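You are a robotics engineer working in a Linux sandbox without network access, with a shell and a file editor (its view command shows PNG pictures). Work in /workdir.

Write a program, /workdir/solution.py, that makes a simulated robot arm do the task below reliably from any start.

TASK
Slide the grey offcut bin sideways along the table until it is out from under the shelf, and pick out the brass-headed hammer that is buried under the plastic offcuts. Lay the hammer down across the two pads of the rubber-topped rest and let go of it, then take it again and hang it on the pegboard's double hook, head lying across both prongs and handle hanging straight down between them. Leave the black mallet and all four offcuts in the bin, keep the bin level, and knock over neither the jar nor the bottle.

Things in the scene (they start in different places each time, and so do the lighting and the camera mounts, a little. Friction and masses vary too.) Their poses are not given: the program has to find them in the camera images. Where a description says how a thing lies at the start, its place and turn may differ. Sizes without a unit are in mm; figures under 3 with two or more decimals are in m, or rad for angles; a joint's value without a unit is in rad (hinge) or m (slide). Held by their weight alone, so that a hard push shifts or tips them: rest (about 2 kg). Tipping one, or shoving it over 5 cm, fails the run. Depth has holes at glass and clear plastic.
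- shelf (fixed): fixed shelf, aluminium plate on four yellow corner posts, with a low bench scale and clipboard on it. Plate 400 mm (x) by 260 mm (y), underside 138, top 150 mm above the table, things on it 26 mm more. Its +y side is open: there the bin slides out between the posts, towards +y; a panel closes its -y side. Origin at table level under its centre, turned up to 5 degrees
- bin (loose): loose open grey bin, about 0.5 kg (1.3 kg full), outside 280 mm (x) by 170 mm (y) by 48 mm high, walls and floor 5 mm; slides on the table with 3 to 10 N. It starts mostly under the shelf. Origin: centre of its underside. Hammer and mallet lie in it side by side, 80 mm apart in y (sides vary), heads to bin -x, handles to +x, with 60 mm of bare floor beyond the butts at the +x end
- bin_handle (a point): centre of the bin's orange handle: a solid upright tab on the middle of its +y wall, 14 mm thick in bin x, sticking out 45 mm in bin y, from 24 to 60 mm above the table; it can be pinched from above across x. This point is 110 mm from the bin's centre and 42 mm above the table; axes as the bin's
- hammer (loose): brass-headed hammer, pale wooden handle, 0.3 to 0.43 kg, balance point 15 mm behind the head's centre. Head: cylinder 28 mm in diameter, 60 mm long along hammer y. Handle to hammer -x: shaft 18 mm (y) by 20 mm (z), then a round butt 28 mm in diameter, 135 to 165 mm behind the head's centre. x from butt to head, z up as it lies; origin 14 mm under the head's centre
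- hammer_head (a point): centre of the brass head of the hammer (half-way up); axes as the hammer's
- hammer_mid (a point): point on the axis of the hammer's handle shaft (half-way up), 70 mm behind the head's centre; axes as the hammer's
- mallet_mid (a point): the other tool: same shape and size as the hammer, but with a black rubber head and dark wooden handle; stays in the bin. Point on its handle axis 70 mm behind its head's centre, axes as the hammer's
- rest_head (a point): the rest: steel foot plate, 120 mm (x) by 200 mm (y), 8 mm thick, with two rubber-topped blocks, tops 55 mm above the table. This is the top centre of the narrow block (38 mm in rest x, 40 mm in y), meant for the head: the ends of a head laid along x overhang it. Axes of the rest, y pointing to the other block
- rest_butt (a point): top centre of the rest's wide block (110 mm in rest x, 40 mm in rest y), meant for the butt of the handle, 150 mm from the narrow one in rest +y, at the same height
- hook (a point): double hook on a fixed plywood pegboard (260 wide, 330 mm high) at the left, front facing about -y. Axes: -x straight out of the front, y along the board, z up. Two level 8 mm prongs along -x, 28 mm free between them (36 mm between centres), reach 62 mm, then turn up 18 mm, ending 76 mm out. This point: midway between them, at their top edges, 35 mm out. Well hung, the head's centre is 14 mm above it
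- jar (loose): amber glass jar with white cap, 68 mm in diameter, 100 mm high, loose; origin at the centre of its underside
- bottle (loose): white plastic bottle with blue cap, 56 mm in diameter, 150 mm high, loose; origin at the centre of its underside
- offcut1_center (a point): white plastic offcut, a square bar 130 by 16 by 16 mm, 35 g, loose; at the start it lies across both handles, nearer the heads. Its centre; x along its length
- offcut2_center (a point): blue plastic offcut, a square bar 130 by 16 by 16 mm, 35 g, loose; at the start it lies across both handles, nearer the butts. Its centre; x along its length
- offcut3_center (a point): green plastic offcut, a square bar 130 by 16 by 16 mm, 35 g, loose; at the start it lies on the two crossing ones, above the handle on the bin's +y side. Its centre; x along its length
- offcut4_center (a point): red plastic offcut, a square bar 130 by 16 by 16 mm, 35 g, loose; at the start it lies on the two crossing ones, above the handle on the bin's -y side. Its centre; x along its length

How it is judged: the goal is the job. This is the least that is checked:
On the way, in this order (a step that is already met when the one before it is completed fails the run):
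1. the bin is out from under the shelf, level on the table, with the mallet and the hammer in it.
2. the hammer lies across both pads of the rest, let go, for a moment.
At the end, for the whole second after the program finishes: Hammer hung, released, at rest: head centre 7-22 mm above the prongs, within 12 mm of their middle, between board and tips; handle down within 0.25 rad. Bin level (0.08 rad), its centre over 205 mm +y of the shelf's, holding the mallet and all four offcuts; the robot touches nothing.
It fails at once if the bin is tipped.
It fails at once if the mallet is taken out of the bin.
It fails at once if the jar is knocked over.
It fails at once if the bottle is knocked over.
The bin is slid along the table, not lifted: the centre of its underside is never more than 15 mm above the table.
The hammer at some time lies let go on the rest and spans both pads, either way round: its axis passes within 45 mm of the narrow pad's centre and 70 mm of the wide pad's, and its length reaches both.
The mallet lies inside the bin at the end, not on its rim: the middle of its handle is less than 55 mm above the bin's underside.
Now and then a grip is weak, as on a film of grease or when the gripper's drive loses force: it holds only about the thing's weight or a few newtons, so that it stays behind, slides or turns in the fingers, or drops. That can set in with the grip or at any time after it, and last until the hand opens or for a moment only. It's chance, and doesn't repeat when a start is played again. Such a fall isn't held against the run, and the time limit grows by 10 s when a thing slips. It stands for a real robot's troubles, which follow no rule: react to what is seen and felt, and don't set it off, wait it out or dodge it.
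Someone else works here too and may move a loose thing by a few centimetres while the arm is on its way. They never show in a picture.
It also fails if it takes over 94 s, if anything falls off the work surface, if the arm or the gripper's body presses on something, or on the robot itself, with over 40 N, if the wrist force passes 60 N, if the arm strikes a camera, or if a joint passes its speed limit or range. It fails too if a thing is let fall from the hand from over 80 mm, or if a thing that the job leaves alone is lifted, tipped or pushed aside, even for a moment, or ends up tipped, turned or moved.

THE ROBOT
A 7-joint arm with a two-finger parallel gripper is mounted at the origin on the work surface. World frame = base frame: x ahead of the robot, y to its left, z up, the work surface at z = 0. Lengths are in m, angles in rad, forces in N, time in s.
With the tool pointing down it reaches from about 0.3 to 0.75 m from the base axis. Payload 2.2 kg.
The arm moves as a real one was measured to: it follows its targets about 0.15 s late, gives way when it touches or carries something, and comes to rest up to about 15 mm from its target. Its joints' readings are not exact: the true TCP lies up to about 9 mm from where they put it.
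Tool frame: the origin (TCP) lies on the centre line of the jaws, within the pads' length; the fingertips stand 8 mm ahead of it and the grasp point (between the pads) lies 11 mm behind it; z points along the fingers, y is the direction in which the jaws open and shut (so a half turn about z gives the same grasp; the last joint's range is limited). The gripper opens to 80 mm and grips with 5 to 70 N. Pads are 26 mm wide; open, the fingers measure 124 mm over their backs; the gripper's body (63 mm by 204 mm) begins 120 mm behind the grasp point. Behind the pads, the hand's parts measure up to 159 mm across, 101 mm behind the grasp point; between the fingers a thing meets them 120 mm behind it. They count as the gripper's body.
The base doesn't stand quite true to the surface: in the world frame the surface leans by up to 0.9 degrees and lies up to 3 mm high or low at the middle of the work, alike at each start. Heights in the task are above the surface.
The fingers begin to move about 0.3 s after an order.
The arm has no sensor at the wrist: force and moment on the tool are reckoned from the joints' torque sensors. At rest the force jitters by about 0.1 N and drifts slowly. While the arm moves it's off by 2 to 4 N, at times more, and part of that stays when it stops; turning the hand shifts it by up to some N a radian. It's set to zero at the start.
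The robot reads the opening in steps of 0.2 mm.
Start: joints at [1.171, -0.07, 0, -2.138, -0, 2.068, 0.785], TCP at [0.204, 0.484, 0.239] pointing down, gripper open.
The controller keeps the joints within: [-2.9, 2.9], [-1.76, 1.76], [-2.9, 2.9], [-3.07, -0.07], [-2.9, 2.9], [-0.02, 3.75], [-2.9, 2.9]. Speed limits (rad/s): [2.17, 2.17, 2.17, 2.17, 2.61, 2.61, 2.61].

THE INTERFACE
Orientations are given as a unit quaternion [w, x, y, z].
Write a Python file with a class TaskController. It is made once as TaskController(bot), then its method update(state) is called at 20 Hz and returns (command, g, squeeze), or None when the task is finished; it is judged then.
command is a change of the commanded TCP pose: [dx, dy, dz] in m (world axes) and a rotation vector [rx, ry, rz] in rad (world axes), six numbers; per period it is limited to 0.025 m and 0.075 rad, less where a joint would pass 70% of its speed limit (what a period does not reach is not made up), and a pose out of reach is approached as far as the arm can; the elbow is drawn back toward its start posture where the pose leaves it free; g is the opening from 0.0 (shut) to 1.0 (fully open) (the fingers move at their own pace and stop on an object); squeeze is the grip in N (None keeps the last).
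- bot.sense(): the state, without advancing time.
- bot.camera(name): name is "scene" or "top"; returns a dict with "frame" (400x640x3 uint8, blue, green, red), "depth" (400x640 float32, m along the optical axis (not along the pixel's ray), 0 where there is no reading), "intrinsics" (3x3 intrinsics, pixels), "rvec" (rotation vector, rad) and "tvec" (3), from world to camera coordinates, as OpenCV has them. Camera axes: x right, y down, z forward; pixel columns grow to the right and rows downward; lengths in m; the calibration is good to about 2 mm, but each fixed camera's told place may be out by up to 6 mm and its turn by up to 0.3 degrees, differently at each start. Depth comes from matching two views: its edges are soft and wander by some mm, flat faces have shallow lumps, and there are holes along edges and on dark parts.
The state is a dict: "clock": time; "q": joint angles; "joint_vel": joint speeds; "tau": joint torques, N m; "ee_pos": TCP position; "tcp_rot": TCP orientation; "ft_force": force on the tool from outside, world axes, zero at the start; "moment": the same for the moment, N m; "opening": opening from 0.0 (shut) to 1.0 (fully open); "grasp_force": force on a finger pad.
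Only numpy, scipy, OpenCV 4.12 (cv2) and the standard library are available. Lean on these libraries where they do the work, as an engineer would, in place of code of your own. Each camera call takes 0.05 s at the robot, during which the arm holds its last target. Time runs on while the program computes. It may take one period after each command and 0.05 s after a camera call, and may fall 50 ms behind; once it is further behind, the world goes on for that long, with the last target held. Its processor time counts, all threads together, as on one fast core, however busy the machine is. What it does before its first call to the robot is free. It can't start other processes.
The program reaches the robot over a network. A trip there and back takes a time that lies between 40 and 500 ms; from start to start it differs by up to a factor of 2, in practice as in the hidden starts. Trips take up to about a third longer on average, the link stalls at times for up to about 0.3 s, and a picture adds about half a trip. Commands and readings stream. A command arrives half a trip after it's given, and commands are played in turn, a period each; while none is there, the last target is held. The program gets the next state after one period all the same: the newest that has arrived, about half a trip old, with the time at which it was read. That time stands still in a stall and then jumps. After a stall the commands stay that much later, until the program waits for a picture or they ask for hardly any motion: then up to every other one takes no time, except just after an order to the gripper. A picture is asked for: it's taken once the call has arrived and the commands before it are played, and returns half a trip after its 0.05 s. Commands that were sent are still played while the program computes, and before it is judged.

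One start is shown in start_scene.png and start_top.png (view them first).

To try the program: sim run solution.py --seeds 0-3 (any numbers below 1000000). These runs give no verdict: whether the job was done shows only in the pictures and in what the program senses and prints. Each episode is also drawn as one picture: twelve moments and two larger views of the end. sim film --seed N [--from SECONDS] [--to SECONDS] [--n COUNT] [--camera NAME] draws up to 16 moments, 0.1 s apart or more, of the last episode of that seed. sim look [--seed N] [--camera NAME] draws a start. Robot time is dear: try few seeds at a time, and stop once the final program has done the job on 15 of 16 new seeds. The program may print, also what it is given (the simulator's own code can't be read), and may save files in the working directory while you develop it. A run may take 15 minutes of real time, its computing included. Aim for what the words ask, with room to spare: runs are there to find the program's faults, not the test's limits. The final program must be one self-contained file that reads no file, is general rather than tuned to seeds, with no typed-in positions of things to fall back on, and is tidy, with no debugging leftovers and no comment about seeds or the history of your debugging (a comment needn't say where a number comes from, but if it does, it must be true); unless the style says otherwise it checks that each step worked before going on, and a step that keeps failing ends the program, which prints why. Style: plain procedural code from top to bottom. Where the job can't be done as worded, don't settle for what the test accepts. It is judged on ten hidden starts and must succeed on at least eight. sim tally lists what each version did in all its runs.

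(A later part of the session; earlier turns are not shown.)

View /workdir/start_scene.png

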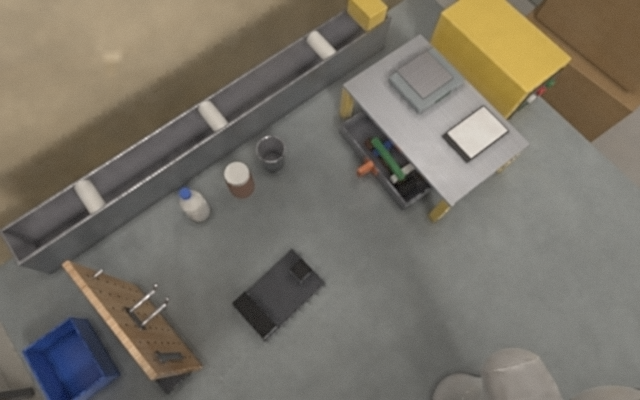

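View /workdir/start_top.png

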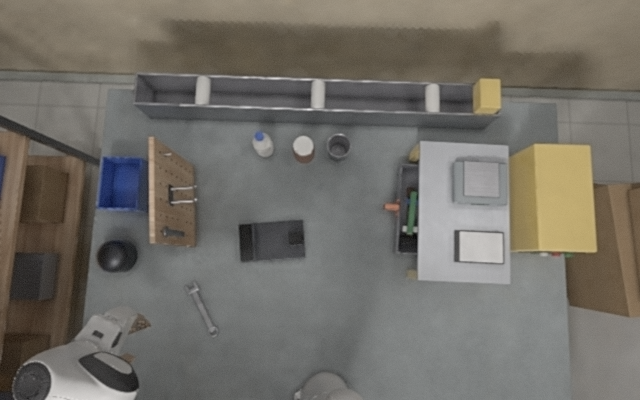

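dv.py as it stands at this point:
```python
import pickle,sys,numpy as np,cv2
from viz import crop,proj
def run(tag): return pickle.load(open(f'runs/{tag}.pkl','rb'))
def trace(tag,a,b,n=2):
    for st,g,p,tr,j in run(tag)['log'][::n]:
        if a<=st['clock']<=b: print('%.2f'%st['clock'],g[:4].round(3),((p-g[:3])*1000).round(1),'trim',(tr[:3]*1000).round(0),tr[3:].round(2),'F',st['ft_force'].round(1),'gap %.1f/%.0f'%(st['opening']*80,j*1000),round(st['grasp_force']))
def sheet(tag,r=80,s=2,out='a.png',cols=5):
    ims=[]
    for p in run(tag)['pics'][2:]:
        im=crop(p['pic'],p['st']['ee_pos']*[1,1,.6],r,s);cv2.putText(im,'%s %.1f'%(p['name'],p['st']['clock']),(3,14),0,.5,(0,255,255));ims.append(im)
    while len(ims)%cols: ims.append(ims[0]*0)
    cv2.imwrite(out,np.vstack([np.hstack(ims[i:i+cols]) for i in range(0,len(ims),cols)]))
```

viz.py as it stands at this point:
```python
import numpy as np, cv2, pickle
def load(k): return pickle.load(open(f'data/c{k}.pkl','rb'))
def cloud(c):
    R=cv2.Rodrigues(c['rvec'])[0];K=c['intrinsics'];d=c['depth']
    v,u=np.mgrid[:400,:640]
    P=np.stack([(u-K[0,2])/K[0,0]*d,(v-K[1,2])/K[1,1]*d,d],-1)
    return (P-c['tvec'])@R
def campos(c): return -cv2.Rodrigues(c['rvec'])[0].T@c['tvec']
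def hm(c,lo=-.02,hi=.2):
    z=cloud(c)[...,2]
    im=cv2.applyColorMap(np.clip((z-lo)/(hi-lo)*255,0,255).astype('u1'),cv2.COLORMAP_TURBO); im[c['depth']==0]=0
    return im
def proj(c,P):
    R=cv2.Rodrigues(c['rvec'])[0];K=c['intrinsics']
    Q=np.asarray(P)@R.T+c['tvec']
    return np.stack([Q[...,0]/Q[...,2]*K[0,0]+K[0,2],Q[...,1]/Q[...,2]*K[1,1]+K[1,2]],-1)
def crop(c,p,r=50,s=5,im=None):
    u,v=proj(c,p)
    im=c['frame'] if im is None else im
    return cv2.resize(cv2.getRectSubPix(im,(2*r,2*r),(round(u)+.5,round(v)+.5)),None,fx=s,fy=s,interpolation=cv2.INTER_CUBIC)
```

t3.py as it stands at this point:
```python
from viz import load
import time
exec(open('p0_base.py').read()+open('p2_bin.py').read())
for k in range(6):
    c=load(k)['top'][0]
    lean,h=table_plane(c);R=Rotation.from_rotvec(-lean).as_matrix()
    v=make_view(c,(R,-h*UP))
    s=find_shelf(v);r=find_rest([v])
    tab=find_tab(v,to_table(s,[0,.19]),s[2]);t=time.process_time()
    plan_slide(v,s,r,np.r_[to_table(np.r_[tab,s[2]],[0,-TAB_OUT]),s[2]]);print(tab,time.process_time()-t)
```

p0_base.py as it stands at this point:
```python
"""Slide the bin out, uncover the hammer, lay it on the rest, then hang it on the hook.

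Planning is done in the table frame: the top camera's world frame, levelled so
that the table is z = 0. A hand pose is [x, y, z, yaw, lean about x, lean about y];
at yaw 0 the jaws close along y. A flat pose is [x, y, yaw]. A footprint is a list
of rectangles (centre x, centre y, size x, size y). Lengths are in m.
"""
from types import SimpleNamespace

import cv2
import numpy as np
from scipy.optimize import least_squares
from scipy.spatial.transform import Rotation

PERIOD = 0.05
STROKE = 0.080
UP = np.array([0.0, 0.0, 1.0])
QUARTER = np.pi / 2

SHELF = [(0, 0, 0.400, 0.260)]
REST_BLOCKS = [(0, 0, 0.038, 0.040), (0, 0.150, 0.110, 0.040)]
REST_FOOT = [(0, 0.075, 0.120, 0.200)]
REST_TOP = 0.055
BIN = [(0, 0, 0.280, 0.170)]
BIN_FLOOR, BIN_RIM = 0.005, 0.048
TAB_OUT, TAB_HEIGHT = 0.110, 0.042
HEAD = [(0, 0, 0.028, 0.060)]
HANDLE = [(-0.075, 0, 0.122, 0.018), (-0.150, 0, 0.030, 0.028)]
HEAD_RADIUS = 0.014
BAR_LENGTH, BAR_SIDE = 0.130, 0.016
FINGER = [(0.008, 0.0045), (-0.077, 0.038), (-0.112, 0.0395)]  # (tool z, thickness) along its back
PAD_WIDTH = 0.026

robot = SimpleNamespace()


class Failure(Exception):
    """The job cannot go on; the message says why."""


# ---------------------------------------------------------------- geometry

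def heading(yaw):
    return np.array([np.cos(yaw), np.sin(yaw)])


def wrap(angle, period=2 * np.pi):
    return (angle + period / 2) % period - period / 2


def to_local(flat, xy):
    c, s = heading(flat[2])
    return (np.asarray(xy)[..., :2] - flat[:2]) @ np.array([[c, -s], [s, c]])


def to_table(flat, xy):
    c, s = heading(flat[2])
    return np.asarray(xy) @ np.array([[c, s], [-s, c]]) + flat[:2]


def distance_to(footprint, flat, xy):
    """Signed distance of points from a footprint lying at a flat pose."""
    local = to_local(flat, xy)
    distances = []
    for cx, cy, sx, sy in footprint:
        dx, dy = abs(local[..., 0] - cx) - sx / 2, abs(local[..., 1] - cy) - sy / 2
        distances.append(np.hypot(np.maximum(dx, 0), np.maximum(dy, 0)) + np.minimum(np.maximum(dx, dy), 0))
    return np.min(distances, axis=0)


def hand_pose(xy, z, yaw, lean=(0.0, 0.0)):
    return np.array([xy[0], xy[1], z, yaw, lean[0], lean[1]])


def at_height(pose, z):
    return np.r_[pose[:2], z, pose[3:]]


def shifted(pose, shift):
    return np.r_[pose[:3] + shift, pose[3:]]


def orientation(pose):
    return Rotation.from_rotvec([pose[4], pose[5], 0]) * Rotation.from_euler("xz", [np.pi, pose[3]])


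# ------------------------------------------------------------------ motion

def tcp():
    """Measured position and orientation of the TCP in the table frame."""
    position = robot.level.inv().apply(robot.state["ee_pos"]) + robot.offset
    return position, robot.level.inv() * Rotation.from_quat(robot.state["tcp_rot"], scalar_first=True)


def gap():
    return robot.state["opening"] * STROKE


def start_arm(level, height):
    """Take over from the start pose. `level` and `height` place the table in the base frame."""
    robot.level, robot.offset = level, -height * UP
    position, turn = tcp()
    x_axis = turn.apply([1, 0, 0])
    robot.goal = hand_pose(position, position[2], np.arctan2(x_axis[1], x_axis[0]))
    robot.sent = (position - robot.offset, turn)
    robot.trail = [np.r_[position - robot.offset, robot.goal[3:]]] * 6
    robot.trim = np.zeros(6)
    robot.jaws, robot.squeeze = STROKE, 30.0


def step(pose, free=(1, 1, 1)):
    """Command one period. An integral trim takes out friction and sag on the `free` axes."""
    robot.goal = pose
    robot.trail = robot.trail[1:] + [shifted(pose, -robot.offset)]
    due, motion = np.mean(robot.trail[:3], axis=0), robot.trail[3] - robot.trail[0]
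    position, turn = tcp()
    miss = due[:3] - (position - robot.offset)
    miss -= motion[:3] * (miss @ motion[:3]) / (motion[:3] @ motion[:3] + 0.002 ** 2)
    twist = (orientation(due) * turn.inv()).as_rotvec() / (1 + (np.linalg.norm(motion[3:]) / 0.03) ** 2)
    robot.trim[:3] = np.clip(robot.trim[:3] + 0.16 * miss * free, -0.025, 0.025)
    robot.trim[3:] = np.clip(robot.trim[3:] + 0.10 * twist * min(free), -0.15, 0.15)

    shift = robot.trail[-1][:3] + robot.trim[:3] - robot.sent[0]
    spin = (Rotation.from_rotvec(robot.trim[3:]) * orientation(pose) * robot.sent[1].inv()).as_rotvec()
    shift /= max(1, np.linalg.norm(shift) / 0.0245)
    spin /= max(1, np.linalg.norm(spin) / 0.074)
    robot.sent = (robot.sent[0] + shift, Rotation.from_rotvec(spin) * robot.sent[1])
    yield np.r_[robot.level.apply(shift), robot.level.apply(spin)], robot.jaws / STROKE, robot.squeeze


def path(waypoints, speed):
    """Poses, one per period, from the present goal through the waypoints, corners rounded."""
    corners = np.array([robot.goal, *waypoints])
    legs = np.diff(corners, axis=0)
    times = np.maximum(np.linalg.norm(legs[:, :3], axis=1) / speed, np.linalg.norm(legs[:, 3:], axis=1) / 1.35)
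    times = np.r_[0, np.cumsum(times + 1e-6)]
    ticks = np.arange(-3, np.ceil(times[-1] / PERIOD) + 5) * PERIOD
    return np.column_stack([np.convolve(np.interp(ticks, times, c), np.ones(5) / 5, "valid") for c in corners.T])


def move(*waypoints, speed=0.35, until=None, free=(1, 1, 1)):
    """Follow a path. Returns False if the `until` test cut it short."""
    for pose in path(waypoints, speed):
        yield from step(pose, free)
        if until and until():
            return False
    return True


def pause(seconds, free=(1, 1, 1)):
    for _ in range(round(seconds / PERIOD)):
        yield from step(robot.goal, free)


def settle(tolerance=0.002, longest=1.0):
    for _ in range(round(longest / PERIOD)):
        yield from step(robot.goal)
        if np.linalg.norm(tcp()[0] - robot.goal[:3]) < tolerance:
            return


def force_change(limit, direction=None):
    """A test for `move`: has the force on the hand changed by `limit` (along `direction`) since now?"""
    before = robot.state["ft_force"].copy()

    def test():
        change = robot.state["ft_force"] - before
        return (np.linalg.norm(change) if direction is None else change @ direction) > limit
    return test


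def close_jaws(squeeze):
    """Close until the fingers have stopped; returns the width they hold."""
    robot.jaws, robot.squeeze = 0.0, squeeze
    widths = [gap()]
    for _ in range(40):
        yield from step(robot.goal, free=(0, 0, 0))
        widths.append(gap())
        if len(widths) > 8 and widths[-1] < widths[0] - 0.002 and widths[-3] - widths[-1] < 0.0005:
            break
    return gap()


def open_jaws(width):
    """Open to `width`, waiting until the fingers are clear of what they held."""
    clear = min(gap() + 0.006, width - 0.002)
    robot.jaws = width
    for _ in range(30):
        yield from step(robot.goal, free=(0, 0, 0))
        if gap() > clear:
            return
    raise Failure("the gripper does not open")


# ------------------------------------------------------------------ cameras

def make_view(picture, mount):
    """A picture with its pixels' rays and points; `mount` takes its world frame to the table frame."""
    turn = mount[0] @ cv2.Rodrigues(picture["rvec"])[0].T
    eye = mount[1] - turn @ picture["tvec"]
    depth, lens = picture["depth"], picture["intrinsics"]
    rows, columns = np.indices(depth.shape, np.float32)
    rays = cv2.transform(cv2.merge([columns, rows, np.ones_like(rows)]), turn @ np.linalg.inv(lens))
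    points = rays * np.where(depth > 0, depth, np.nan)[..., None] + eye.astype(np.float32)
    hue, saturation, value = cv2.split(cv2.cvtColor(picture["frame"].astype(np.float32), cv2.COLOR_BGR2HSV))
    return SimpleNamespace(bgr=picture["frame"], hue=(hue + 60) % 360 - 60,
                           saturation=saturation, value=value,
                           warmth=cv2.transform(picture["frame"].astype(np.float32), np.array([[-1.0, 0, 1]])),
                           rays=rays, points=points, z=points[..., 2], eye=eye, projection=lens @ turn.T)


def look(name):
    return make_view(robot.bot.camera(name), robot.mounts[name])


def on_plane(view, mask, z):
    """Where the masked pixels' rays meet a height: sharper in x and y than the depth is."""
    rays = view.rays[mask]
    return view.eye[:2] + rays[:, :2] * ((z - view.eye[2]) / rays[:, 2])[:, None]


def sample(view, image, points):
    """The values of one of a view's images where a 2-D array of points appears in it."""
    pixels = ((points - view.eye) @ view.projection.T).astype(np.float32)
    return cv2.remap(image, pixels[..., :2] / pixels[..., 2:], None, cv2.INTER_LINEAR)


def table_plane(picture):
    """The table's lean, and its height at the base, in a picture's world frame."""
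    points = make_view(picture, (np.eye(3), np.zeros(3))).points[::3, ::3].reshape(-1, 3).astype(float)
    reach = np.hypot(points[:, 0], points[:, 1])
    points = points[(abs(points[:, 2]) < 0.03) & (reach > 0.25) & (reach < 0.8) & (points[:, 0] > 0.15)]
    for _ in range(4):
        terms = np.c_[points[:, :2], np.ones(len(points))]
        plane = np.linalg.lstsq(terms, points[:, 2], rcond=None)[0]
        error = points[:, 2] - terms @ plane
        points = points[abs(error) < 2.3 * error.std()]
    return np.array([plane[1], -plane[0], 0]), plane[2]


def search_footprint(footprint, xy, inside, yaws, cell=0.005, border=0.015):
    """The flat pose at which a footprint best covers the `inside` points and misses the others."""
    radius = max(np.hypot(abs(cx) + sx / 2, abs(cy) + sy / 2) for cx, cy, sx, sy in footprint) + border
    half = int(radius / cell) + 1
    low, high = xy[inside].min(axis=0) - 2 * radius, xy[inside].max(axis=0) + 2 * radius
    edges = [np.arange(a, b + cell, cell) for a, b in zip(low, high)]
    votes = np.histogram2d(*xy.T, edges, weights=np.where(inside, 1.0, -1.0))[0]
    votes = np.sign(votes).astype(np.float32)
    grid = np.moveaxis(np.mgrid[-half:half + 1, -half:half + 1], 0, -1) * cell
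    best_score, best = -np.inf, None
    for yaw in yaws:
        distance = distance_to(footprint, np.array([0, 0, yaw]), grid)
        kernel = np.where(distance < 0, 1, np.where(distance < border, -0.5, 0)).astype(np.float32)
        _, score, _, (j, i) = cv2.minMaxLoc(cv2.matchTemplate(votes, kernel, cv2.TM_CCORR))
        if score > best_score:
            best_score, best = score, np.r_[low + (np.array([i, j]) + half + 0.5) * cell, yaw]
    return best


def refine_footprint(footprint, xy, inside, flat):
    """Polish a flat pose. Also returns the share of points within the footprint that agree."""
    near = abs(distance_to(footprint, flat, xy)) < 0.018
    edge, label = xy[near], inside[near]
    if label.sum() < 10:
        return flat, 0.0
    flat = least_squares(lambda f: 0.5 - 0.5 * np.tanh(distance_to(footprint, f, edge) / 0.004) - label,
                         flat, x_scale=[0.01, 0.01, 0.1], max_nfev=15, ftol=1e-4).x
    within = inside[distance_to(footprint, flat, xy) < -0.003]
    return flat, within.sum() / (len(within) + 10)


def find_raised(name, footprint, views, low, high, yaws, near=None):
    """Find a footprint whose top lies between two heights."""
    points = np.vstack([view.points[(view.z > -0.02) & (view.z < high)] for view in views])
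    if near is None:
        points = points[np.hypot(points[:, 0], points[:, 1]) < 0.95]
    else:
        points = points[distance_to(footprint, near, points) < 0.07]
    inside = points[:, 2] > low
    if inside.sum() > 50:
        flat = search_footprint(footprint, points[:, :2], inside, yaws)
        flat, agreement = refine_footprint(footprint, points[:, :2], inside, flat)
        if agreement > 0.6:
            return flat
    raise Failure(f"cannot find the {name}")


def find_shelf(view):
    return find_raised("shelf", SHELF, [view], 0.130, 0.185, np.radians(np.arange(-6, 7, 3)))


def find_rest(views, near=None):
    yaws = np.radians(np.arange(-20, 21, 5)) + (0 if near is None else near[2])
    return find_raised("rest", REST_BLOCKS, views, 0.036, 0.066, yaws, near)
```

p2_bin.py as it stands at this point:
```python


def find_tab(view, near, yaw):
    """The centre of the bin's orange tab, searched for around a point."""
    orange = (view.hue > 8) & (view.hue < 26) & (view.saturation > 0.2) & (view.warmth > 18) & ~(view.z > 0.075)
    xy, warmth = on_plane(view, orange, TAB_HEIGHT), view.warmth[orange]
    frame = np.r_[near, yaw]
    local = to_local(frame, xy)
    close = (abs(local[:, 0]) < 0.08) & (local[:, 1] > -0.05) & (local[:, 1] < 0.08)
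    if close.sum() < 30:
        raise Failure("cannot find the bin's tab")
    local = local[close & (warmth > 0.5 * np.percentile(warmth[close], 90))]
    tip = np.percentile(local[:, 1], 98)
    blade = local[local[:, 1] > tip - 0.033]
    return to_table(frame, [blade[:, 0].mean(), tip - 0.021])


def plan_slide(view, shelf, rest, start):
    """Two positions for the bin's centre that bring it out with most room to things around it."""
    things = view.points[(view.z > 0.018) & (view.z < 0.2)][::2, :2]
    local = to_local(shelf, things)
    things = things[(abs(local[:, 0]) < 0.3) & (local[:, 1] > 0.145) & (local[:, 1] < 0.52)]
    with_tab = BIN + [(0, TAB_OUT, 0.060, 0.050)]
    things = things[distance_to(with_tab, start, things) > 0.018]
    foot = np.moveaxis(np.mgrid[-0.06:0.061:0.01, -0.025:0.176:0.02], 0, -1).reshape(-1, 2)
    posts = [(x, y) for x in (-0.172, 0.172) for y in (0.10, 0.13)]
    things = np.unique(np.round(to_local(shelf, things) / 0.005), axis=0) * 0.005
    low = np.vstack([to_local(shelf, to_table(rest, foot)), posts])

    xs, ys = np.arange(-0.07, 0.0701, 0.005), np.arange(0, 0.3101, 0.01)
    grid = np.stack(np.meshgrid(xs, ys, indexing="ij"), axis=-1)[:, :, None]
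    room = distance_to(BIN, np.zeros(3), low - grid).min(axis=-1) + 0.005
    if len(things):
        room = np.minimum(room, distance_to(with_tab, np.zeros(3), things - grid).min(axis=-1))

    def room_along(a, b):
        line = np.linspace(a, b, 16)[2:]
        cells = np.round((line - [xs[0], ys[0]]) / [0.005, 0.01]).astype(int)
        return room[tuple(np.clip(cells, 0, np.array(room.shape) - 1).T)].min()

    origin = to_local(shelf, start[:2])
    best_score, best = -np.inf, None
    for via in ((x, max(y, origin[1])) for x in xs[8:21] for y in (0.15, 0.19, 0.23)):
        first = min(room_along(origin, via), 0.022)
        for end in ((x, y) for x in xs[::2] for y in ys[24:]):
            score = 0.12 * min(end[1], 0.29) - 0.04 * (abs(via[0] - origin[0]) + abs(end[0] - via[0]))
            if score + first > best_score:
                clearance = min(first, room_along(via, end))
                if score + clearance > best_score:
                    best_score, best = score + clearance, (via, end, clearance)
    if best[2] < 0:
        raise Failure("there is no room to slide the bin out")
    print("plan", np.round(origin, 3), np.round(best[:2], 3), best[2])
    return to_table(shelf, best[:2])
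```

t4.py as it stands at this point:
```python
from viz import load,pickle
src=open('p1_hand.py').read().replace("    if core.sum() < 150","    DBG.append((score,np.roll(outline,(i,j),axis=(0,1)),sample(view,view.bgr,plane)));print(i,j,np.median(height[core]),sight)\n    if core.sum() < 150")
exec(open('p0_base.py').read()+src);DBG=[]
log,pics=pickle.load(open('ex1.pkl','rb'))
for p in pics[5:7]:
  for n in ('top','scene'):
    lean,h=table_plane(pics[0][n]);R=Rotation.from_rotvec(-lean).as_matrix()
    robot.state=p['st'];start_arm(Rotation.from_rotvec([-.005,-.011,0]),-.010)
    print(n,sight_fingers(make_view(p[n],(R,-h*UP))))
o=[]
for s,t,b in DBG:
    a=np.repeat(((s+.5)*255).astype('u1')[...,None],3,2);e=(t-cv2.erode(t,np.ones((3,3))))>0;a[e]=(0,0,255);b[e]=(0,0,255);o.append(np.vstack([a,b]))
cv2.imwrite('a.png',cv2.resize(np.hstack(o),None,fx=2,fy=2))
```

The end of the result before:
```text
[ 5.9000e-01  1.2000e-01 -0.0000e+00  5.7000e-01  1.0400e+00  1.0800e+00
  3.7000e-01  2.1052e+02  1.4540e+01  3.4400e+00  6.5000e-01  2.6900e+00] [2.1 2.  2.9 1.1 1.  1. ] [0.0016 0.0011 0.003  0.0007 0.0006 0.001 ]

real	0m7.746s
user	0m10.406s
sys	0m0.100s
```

```bash
cd /workdir; cat > t8.py <<'E'
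from dv import *
from p0_base import *
o=[]
for t,c in (('8702',(.444,-.048)),('1355',(.495,.016)),('5398',(.556,-.054))):
  d=run(t);v=make_view(d['pics'][6]['pic'],d['mounts']['top'])
  X,Y=np.mgrid[.17:-.17:-.001,.14:-.12:-.001];P=np.stack([X+c[0],Y+c[1],X*0+.04],-1)
  z=sample(v,np.ascontiguousarray(v.z),P)
  h=cv2.applyColorMap(np.clip(np.nan_to_num(z+.01)/.08*255,0,255).astype('u1'),cv2.COLORMAP_TURBO);h[np.isnan(z)]=0
  H=cv2.applyColorMap(np.clip((sample(v,v.hue,P)+10)/70*255,0,255).astype('u1'),cv2.COLORMAP_TURBO);H[sample(v,v.saturation,P)<.15]=0
  g=lambda a:cv2.applyColorMap(np.clip(a,0,255).astype('u1'),cv2.COLORMAP_TURBO)
  o.append(np.hstack([sample(v,v.bgr,P),h,H,g(sample(v,v.saturation,P)*400),g(sample(v,v.warmth,P)*3)]))
cv2.imwrite('a.png',cv2.resize(np.vstack(o),None,fx=1.4,fy=1.4))
E
python3 t8.py
```

View /workdir/a.png

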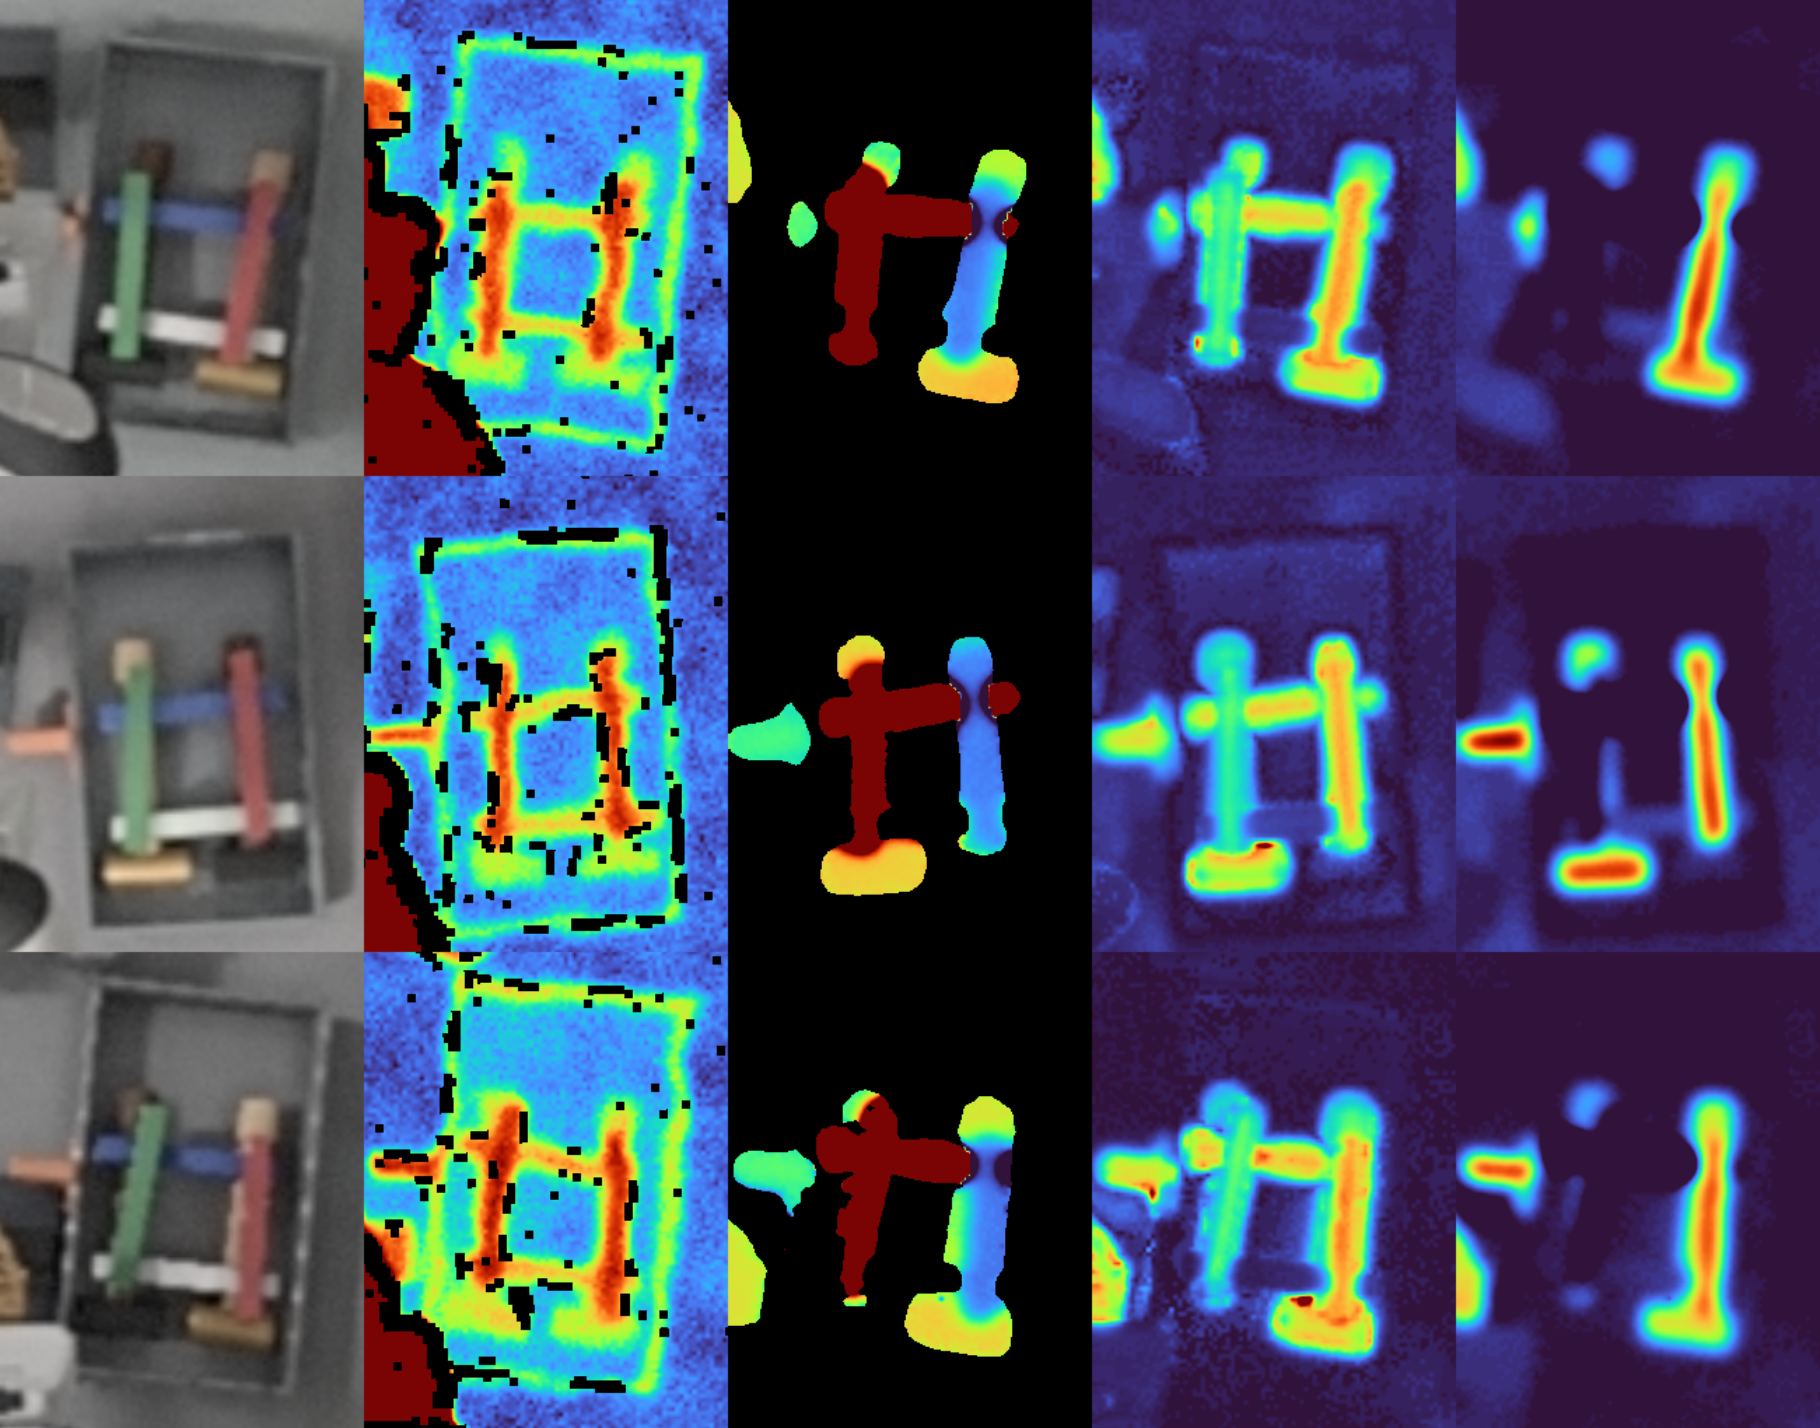

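```bash
cd /workdir; python3 - <<'E'
s=open('p0_base.py').read()
s=s.replace("BIN_FLOOR, BIN_RIM","BIN_WALLS = [(x, 0, 0.010, 0.175) for x in (-0.1375, 0.1375)] + [(0, y, 0.285, 0.010) for y in (-0.0825, 0.0825)]\nBIN_FLOOR, BIN_RIM")
s=s.replace("BAR_LENGTH, BAR_SIDE = 0.130, 0.016\n","BAR_LENGTH, BAR_SIDE = 0.130, 0.016\nBAR = [(0, 0, BAR_LENGTH, BAR_SIDE)]\n")
s=s.replace("""def find_raised(name, footprint, views, low, high, yaws, near=None):
    \"\"\"Find a footprint whose top lies between two heights.\"\"\"
    points = np.vstack([view.points[(view.z > -0.02) & (view.z < high)] for view in views])
""","""def find_raised(name, footprint, view, low, high, yaws, near=None):
    \"\"\"Find a footprint whose top lies between two heights, within reach or around a flat pose.\"\"\"
    points = view.points[(view.z > -0.02) & (view.z < high)]
""")
s=s.replace("points = points[distance_to(footprint, near, points) < 0.07]","""points = points[np.hypot(*(points[:, :2] - near[:2]).T) < 0.30]
        points = points[distance_to(footprint, near, points) < 0.09]""")
s=s.replace('SHELF, [view], 0.130','SHELF, view, 0.130').replace("def find_rest(views,","def find_rest(view,").replace("REST_BLOCKS, views,","REST_BLOCKS, view,")
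s=s.replace("""    return make_view(robot.bot.camera(name), robot.mounts[name])""","""    picture = robot.bot.camera(name)
    robot.state = robot.bot.sense()
    return make_view(picture, robot.mounts[name])""")
open('p0_base.py','w').write(s)
E
cat > p1_hand.py <<'E'


def find_bin(view, near):
    return find_raised("bin", BIN_WALLS, view, 0.017, 0.075, near[2] + np.radians(np.arange(-12, 13, 3)), near)


def find_tab(view, near, yaw):
    """The centre of the bin's orange tab, searched for around a point."""
    orange = (view.hue > 8) & (view.hue < 26) & (view.saturation > 0.2) & (view.warmth > 18) & ~(view.z > 0.075)
    orange &= ~finger_mask(view)
    frame = np.r_[near, yaw]
    local, warmth = to_local(frame, on_plane(view, orange, TAB_HEIGHT)), view.warmth[orange]
    close = (abs(local[:, 0]) < 0.08) & (local[:, 1] > -0.05) & (local[:, 1] < 0.08)
    if close.sum() < 30:
        raise Failure("cannot find the bin's tab")
    local = local[close & (warmth > 0.5 * np.percentile(warmth[close], 90))]
    tip = np.percentile(local[:, 1], 98)
    blade = local[local[:, 1] > tip - 0.033]
    return to_table(frame, [blade[:, 0].mean(), tip - 0.021])


def find_hook(view):
    """The flat pose of the hook's root (x points into the board), and the height of its prongs."""
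    wood = (view.hue > 15) & (view.hue < 55) & (view.saturation > 0.1) & (view.z > 0.12) & (view.z < 0.31)
    wood &= (view.points[..., 1] > 0) & (np.hypot(view.points[..., 0], view.points[..., 1]) < 0.9) & ~finger_mask(view)
    face = view.points[largest_patch(wood), :2]
    if len(face) < 500:
        raise Failure("cannot find the pegboard")
    dx, dy, x, y = cv2.fitLine(face, cv2.DIST_WELSCH, 0.004, 1e-4, 1e-4).ravel().astype(float)
    board = np.array([x, y, np.arctan2(dy, dx) % np.pi + QUARTER])
    board[2] = board[2] % np.pi

    # Seen square-on, the hook's plate is a grey patch on the wood.
    cell = 0.001
    heights, sideways = np.mgrid[100:310, -90:91] * cell
    points = np.dstack([to_table(board, np.dstack([0 * sideways, sideways])), heights])
    warmth = sample(view, view.warmth, points)
    grey = sample(view, view.value, points)
    dull = 2 - warmth / np.median(warmth) - np.minimum(grey / np.median(grey), 1)
    plate = np.pad(np.ones((32, 54), np.float32), 10)
    _, match, _, (j, i) = cv2.minMaxLoc(cv2.matchTemplate(dull, plate, cv2.TM_CCOEFF_NORMED))
    if match < 0.4:
        raise Failure("cannot find the hook on the pegboard")
    side, height = sideways[0, j] + 0.0365, heights[i, 0] + 0.0255

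    # The prongs are two ridges, bright or dark, 36 mm apart.
    out, sideways = np.mgrid[25:66, -33:34] * cell
    points = np.dstack([to_table(board, np.dstack([-out, side + sideways])), np.full(out.shape, height - 0.004)])
    grey = sample(view, view.value, points)
    ridge = np.sqrt(abs(2 * grey[:, 7:-7] - grey[:, :-14] - grey[:, 14:])).mean(axis=0)
    pair = np.convolve(ridge[:-36] + ridge[36:], np.ones(3), "valid")
    DBG.append((dull,grey,pair,match,side,(np.argmax(pair) - 7) * cell,to_local(board,face)[:,1]))
    side += (np.argmax(pair) - 7) * cell
    return np.r_[to_table(board, [0, side]), board[2]], height


def largest_patch(mask):
    joined = cv2.morphologyEx(mask.astype(np.uint8), cv2.MORPH_CLOSE, np.ones((3, 3)))
    count, labels, stats, _ = cv2.connectedComponentsWithStats(joined)
    return mask & (labels == 1 + np.argmax(stats[1:, cv2.CC_STAT_AREA])) if count > 1 else mask


def finger_corners(side):
    """The corners of one finger in the tool frame."""
    return np.array([(x, side * (gap() / 2 + t), z) for z, thickness in FINGER for t in (0, thickness)
                     for x in (-PAD_WIDTH / 2, PAD_WIDTH / 2)])


def finger_mask(view, margin=4):
    """The pixels the fingers should cover, which are much the colour of brass and wood."""
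    position, turn = tcp()
    mask = np.zeros(view.z.shape, np.uint8)
    for side in (-1, 1):
        pixels = (position + turn.apply(finger_corners(side)) - view.eye) @ view.projection.T
        cv2.fillConvexPoly(mask, cv2.convexHull(np.round(pixels[:, :2] / pixels[:, 2:]).astype(np.int32)), 1)
    return cv2.dilate(mask, np.ones((2 * margin + 1,) * 2)) > 0


def sight_fingers(view):
    """Match the fingers' outline in a view of the leaning hand and correct the arm's x and y by it."""
    position, turn = tcp()
    axes = turn.as_matrix()
    ray = position - view.eye
    sight = ray @ axes
    cell, slack = 0.001, 30
    along, across = np.mgrid[-110:65, -110:111] * cell
    plane = position + across[..., None] * axes[:, 1] + along[..., None] * axes[:, 2]

    outline = np.zeros(along.shape, np.uint8)
    for side in (-1, 1):
        corners = finger_corners(side)
        cells = ((corners - corners[:, :1] * sight / sight[0])[:, 1:] - [across[0, 0], along[0, 0]]) / cell
        cv2.fillConvexPoly(outline, cv2.convexHull(np.round(cells * 16).astype(np.int32)), 1, shift=4)

    nearer = -np.sign(sight[0]) * (sample(view, view.points, plane) - position) @ axes[:, 0]
    hue, warmth = sample(view, view.hue, plane), sample(view, view.warmth, plane)
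    on_finger = (outline > 0) & (abs(nearer - PAD_WIDTH / 2) < 0.02) & (hue > 20) & (warmth > 12)
    if on_finger.sum() < 600:
        return False
    background = np.median(warmth[(outline == 0) & ~(nearer > -0.03)])
    score = np.clip((warmth - background) / (np.percentile(warmth[on_finger], 75) - background), 0, 1) - 0.5
    score[nearer < -0.04] = -0.5
    score[(nearer > 0.035) | (along < -0.070)] = 0
    if robot.jaws == 0:
        score[(abs(across) < gap() / 2 + 0.008) & (along > -0.030)] = 0  # what the hand holds
    match = cv2.matchTemplate(np.pad(score.astype(np.float32), slack), outline.astype(np.float32), cv2.TM_CCORR)
    _, best, _, place = cv2.minMaxLoc(match)
    DBG.append((score,np.roll(outline,np.array(place)[::-1]-slack,axis=(0,1)),sample(view,view.bgr,plane),best))
    shift = axes[:, 1:] @ (np.array(place) - slack) * cell
    shift -= ray * shift[2] / ray[2]
    if best < 250 or np.linalg.norm(shift) > 0.025:
        return False
    robot.offset = robot.offset + shift
    robot.goal = shifted(robot.goal, shift)
    return True


def top_height(view, mask):
    heights = view.z[mask & np.isfinite(view.z)]
    return np.percentile(heights, 75) if len(heights) > 5 else np.nan


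def find_bars(view, bin_):
    """The offcuts seen in and around the bin, each with its flat pose and top height, and their pixels."""
    zone = (distance_to(BIN, bin_, view.eye[:2] + view.rays[..., :2] * ((0.04 - view.eye[2]) / view.rays[..., 2:])) < 0.12)
    zone &= ~(view.z > 0.09) & ~(view.z < 0.003) & ~finger_mask(view)
    blue, green, red = cv2.split(view.bgr.astype(np.float32))
    floor = np.median(view.value[zone & (view.z < 0.012)])
    strengths = {"red": (red - np.maximum(green, blue)) * (view.hue < 9),
                 "green": green - np.maximum(red, blue),
                 "blue": blue - np.maximum(red, green),
                 "white": (np.minimum(red, blue) - 0.7 * floor) * (view.saturation < 0.16) * (view.z > 0.014)}
    masks = {}
    for colour, strength in strengths.items():
        strength = strength * zone
        peak = np.sort(strength[zone])[-40]
        if peak > 8:
            masks[colour] = strength > 0.55 * peak
    covered = cv2.dilate(np.any([zone & False, *masks.values()], axis=0).astype(np.uint8), np.ones((3, 3))) > 0
    bars = []
    for colour, mask in masks.items():
        others = np.any([zone & False] + [other for name, other in masks.items() if name != colour], axis=0)
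        known = zone_of(mask) & (mask | (cv2.dilate(others.astype(np.uint8), np.ones((5, 5))) == 0))
        top = top_height(view, mask)
        if np.isnan(top):
            continue
        xy, inside = on_plane(view, known, top - BAR_SIDE / 2), mask[known]
        flat = search_footprint(BAR, xy, inside, np.radians(np.arange(0, 180, 6)), border=0.008)
        flat, agreement = refine_footprint(BAR, xy, inside, flat)
        DBG.append((colour,agreement,mask))
        if agreement > 0.4:
            on_bar = mask.copy()
            on_bar[mask] = distance_to(BAR, flat, xy[inside]) < 0
            bars.append(SimpleNamespace(colour=colour, flat=flat, top=top_height(view, on_bar)))
    return bars, covered


def zone_of(mask, margin=20):
    return cv2.dilate(mask.astype(np.uint8), np.ones((2 * margin + 1,) * 2)) > 0


def find_hammer(view, near, radius, hidden=False):
    """The hammer within `radius` of a point, lying more or less flat: flat pose and heights of its two ends."""
    xy = view.eye[:2] + view.rays[..., :2] * ((0.04 - view.eye[2]) / view.rays[..., 2:])
    known = (np.linalg.norm(xy - near, axis=-1) < radius) & ~(view.z > 0.11) & ~(finger_mask(view) | hidden)
    pale = known & (view.hue > 23) & (view.hue < 58) & (view.saturation > 0.17) & (view.z > 0.004)
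    if pale.sum() < 60:
        return None
    pale &= view.warmth > max(10, 0.4 * np.sort(view.warmth[pale])[-50])
    known &= zone_of(pale) & np.isfinite(view.z)
    xy, inside = on_plane(view, known, top_height(view, pale) - 0.012), pale[known]
    flat = search_footprint(HEAD + HANDLE, xy, inside, np.radians(np.arange(0, 360, 8)), border=0.010)
    flat, agreement = refine_footprint(HEAD + HANDLE, xy, inside, flat)
    ends = []
    for part in (HEAD, HANDLE[1:]):
        mask = known.copy()
        mask[known] = distance_to(part, flat, xy) < -0.003
        ends.append(top_height(view, mask) - HEAD_RADIUS)
    head_seen = (inside & (distance_to(HEAD, flat, xy) < 0)).sum()
    DBG.append((agreement,head_seen,pale))
    if agreement < 0.5 or head_seen < 35:
        return None
    return SimpleNamespace(flat=flat, head_z=ends[0], butt_z=ends[0] if np.isnan(ends[1]) else ends[1])
E
python3 - <<'E'
s=open('/workdir/p2_bin.py').read()
s=s[s.index("\n\ndef plan_slide"):]
open('/workdir/p2_bin.py','w').write(s)
E
cat > t9.py <<'E'
from viz import load
from dv import run
import time
exec(open('p0_base.py').read()+open('p1_hand.py').read());DBG=[]
o=[]
for k in range(6):
  for n in ('top','scene'):
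    d=load(k);c=d[n][0]
    lean,h=table_plane(c);R=Rotation.from_rotvec(-lean).as_matrix();robot.state=d['st'];start_arm(Rotation.from_rotvec(lean),h)
    v=make_view(c,(R,-h*UP));t=time.process_time();f,z=find_hook(v);t=time.process_time()-t
    dull,grey,pair,match,side,ds,ss=DBG[-1]
    print(k,n,f.round(4),round(z,4),round(match,2),'plate-mid %.1f prong-plate %.1f'%((side-np.percentile(ss,[1,99]).mean())*1000,ds*1000),(pair/pair.max()).round(1),round(t,2))
    if n=='top':
        s=find_shelf(v);tab=find_tab(v,to_table(s,[0,.19]),s[2]);b0=np.r_[to_table(np.r_[tab,s[2]],[0,-TAB_OUT]),s[2]]
        try: print('   bin',b0.round(3),find_bin(v,b0).round(3))
        except Failure as e: print(e)
def draw(im,v,fp,flat,z,col):
    for cx,cy,sx,sy in fp:
        P=np.c_[to_table(flat,np.array([cx,cy])+np.array([[-1,-1],[-1,1],[1,1],[1,-1]])*[sx/2,sy/2]),[z]*4]
        p=(P-v.eye)@v.projection.T;cv2.polylines(im,[((p[:,:2]/p[:,2:]+.5)*4-.5).round().astype('i4')],1,col)
for t,c in (('8702',(.444,-.048,-.08)),('1355',(.495,.016,.07)),('5398',(.556,-.054,-.07))):
 for i in (4,6):
  d=run(t);p=d['pics'][i];v=make_view(p['pic'],d['mounts']['top']);robot.state=p['st'];robot.offset=p['offset'];robot.level=d['level'];DBG=[]
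  t0=time.process_time();b=find_bin(v,np.array(c));t1=time.process_time();bars,cov=find_bars(v,b);t2=time.process_time();h=find_hammer(v,b[:2],.18,cov);t3=time.process_time()
  print(t,b.round(4),'%.2f %.2f %.2f'%(t1-t0,t2-t1,t3-t2),[x[:2] for x in DBG])
  im=cv2.resize(v.bgr,None,fx=4,fy=4,interpolation=cv2.INTER_CUBIC);draw(im,v,BIN,b,.048,(0,255,255))
  for x in bars: print('  ',x.colour,to_local(b,x.flat[:2]).round(4),round(x.flat[2]-b[2],3),round(x.top,4));draw(im,v,BAR,x.flat,x.top-.008,(255,255,0))
  if h: print('   hammer',to_local(b,h.flat[:2]).round(4),h);draw(im,v,HEAD+HANDLE,h.flat,.019,(255,0,255))
  u=(np.r_[b[:2],.04]-v.eye)@v.projection.T;u=(u[:2]/u[2]*4).astype(int);o.append(im[u[1]-230:u[1]+230,u[0]-200:u[0]+200])
cv2.imwrite('a.png',np.hstack([np.vstack(o[i:i+2]) for i in (0,2,4)]))
E
sed -i 's/find_rest(\[/find_rest(/' t9.py; OMP_NUM_THREADS=1 OPENBLAS_NUM_THREADS=1 python3 t9.py
```

View /workdir/a.png

```text
0 top [0.4734 0.4472 1.6171] 0.2175 0.83 plate-mid 1.2 prong-plate 1.0 [0.8 0.8 0.7 0.6 0.6 0.7 0.9 1.  1.  0.9 0.7 0.6 0.6 0.7 0.8] 0.02
   bin [ 0.561 -0.189  0.077] [ 0.558 -0.187  0.083]
0 scene [0.4818 0.4375 1.6082] 0.2165 0.8 plate-mid -2.3 prong-plate 0.0 [0.8 0.7 0.6 0.6 0.6 0.8 0.9 1.  1.  0.8 0.6 0.5 0.5 0.7 0.7] 0.02
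1 top [0.5992 0.4259 1.5993] 0.2165 0.8 plate-mid 0.9 prong-plate -1.0 [0.8 0.8 0.8 0.9 0.9 1.  1.  1.  0.9 0.8 0.7 0.6 0.7 0.8 0.7] 0.02
   bin [ 0.506 -0.265 -0.084] [ 0.51  -0.263 -0.077]
1 scene [0.5923 0.4254 1.5825] 0.2145 0.75 plate-mid -2.2 prong-plate -1.0 [0.7 0.6 0.6 0.7 0.9 1.  1.  0.9 0.7 0.6 0.5 0.6 0.7 0.7 0.7] 0.02
2 top [0.4807 0.3756 1.6843] 0.2135 0.77 plate-mid 1.5 prong-plate -2.0 [0.6 0.6 0.7 0.8 1.  1.  1.  0.9 0.8 0.7 0.7 0.7 0.7 0.7 0.7] 0.02
   bin [ 0.567 -0.268 -0.071] [ 0.561 -0.266 -0.111]
2 scene [0.4729 0.3793 1.6936] 0.2095 0.69 plate-mid 1.5 prong-plate -2.0 [0.6 0.6 0.6 0.8 0.9 1.  1.  0.9 0.7 0.6 0.6 0.6 0.7 0.7 0.7] 0.02
3 top [0.5896 0.4395 1.6678] 0.2165 0.72 plate-mid 0.9 prong-plate -2.0 [0.6 0.6 0.7 0.9 1.  1.  0.9 0.8 0.7 0.6 0.7 0.7 0.8 0.7 0.6] 0.02
   bin [ 0.452 -0.309  0.012] [ 0.448 -0.306 -0.014]
3 scene [0.5897 0.4433 1.6803] 0.2165 0.69 plate-mid 1.4 prong-plate -3.0 [0.5 0.6 0.8 1.  1.  0.9 0.8 0.6 0.6 0.6 0.7 0.7 0.7 0.6 0.5] 0.01
4 top [0.5498 0.3713 1.6183] 0.2145 0.78 plate-mid 1.8 prong-plate -3.0 [0.5 0.7 0.9 1.  1.  1.  0.9 0.8 0.7 0.6 0.6 0.6 0.7 0.7 0.7] 0.01
cannot find the bin
4 scene [0.5473 0.372  1.6289] 0.2135 0.66 plate-mid -1.1 prong-plate -2.0 [0.8 0.8 0.8 0.8 1.  1.  1.  0.9 0.7 0.6 0.6 0.6 0.7 0.7 0.6] 0.01
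5 top [0.4829 0.4367 1.5585] 0.2165 0.79 plate-mid 0.6 prong-plate 0.0 [0.8 0.7 0.6 0.5 0.6 0.8 0.9 1.  1.  0.8 0.6 0.5 0.6 0.7 0.8] 0.02
   bin [ 0.508 -0.219 -0.041] [ 0.504 -0.216 -0.103]
5 scene [0.4832 0.4353 1.5695] 0.2115 0.79 plate-mid 4.9 prong-plate 0.0 [0.7 0.8 0.7 0.7 0.7 0.8 1.  1.  1.  0.9 0.8 0.8 0.7 0.7 0.7] 0.02
8702 [ 0.4394 -0.0492 -0.1051] 0.02 0.07 0.06 [('red', np.float64(0.9271523178807947)), ('green', np.float64(0.9139072847682119)), ('blue', np.float64(0.7666666666666667)), ('white', np.float64(0.8837209302325582)), (np.float64(0.8142076502732241), np.int64(158))]
   red [-0.0167 -0.0389] 3.049 0.0589
   green [-0.0231  0.0444] 0.058 0.0634
   blue [ 0.0173 -0.0021] 1.54 0.0423
   white [-0.0627 -0.0047] 1.511 0.0444
   hammer [-0.0942 -0.0405] namespace(flat=array([ 0.34143165, -0.07952425,  2.98637127]), head_z=np.float32(0.01722115), butt_z=np.float32(0.023174642))
8702 [ 0.4416 -0.0479 -0.1087] 0.04 0.09 0.08 [('red', np.float64(0.9342105263157895)), ('green', np.float64(0.9328859060402684)), ('blue', np.float64(0.7380952380952381)), ('white', np.float64(0.8865979381443299)), (np.float64(0.8241758241758241), np.int64(160))]
   red [-0.0173 -0.0388] 3.047 0.0572
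   green [-0.0232  0.0445] 3.18 0.0565
   blue [0.0168 0.0036] 1.641 0.0405
   white [-0.0634 -0.0035] 1.533 0.0396
   hammer [-0.0943 -0.0418] namespace(flat=array([ 0.3433795 , -0.07917032,  2.99504661]), head_z=np.float32(0.01752144), butt_z=np.float32(0.02025616))
1355 [0.4821 0.0213 0.0559] 0.03 0.08 0.08 [('red', np.float64(0.9280575539568345)), ('green', np.float64(0.9363057324840764)), ('blue', np.float64(0.7349397590361446)), ('white', np.float64(0.8494623655913979)), (np.float64(0.893491124260355), np.int64(169))]
   red [-0.0115 -0.0418] 0.04 0.0588
   green [-0.0164  0.0396] -0.083 0.0607
   blue [ 0.0201 -0.0094] 1.635 0.0393
   white [-0.0646 -0.007 ] 1.567 0.0415
   hammer [-0.096   0.0374] namespace(flat=array([0.3841494 , 0.0532358 , 3.20519771]), head_z=np.float32(0.021577565), butt_z=np.float32(0.020957647))
1355 [0.4821 0.0209 0.0562] 0.03 0.08 0.07 [('red', np.float64(0.9285714285714286)), ('green', np.float64(0.8923076923076924)), ('blue', np.float64(0.8488372093023255)), ('white', np.float64(0.8723404255319149)), (np.float64(0.8994082840236687), np.int64(164))]
   red [-0.012  -0.0418] 0.037 0.0588
   green [-0.0175  0.0384] -0.074 0.0573
   blue [0.0183 0.0009] 1.636 0.0396
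   white [-0.0645 -0.0073] 1.591 0.0417
   hammer [-0.0961  0.0376] namespace(flat=array([0.38407175, 0.0529975 , 3.20626909]), head_z=np.float32(0.016777812), butt_z=np.float32(0.022447405))
5398 [ 0.5597 -0.05   -0.0885] 0.03 0.07 0.06 [('red', np.float64(0.9219858156028369)), ('green', np.float64(0.8873239436619719)), ('blue', np.float64(0.8433734939759037)), ('white', np.float64(0.8072289156626506)), (np.float64(0.8238636363636364), np.int64(149))]
   red [-0.026  -0.0456] 0.049 0.0599
   green [-0.0131  0.0371] 3.062 0.0616
   blue [0.0184 0.0051] 1.536 0.0467
   white [-0.0631 -0.005 ] 1.545 0.0435
   hammer [-0.0976 -0.0412] namespace(flat=array([ 0.45884129, -0.0823595 ,  3.00994795]), head_z=np.float32(0.01865819), butt_z=np.float32(0.019270984))
5398 [ 0.5597 -0.0513 -0.0865] 0.03 0.09 0.08 [('red', np.float64(0.9230769230769231)), ('green', np.float64(0.9285714285714286)), ('blue', np.float64(0.8227848101265823)), ('white', np.float64(0.8313253012048193)), (np.float64(0.8245614035087719), np.int64(142))]
   red [-0.0274 -0.0451] 0.035 0.0606
   green [-0.0114  0.0389] 3.024 0.0626
   blue [0.0192 0.0061] 1.535 0.0478
   white [-0.0632 -0.0017] 1.554 0.0429
   hammer [-0.0976 -0.0386] namespace(flat=array([ 0.45912317, -0.08134616,  3.01499166]), head_z=np.float32(0.021696864), butt_z=np.float32(0.026838003))
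```

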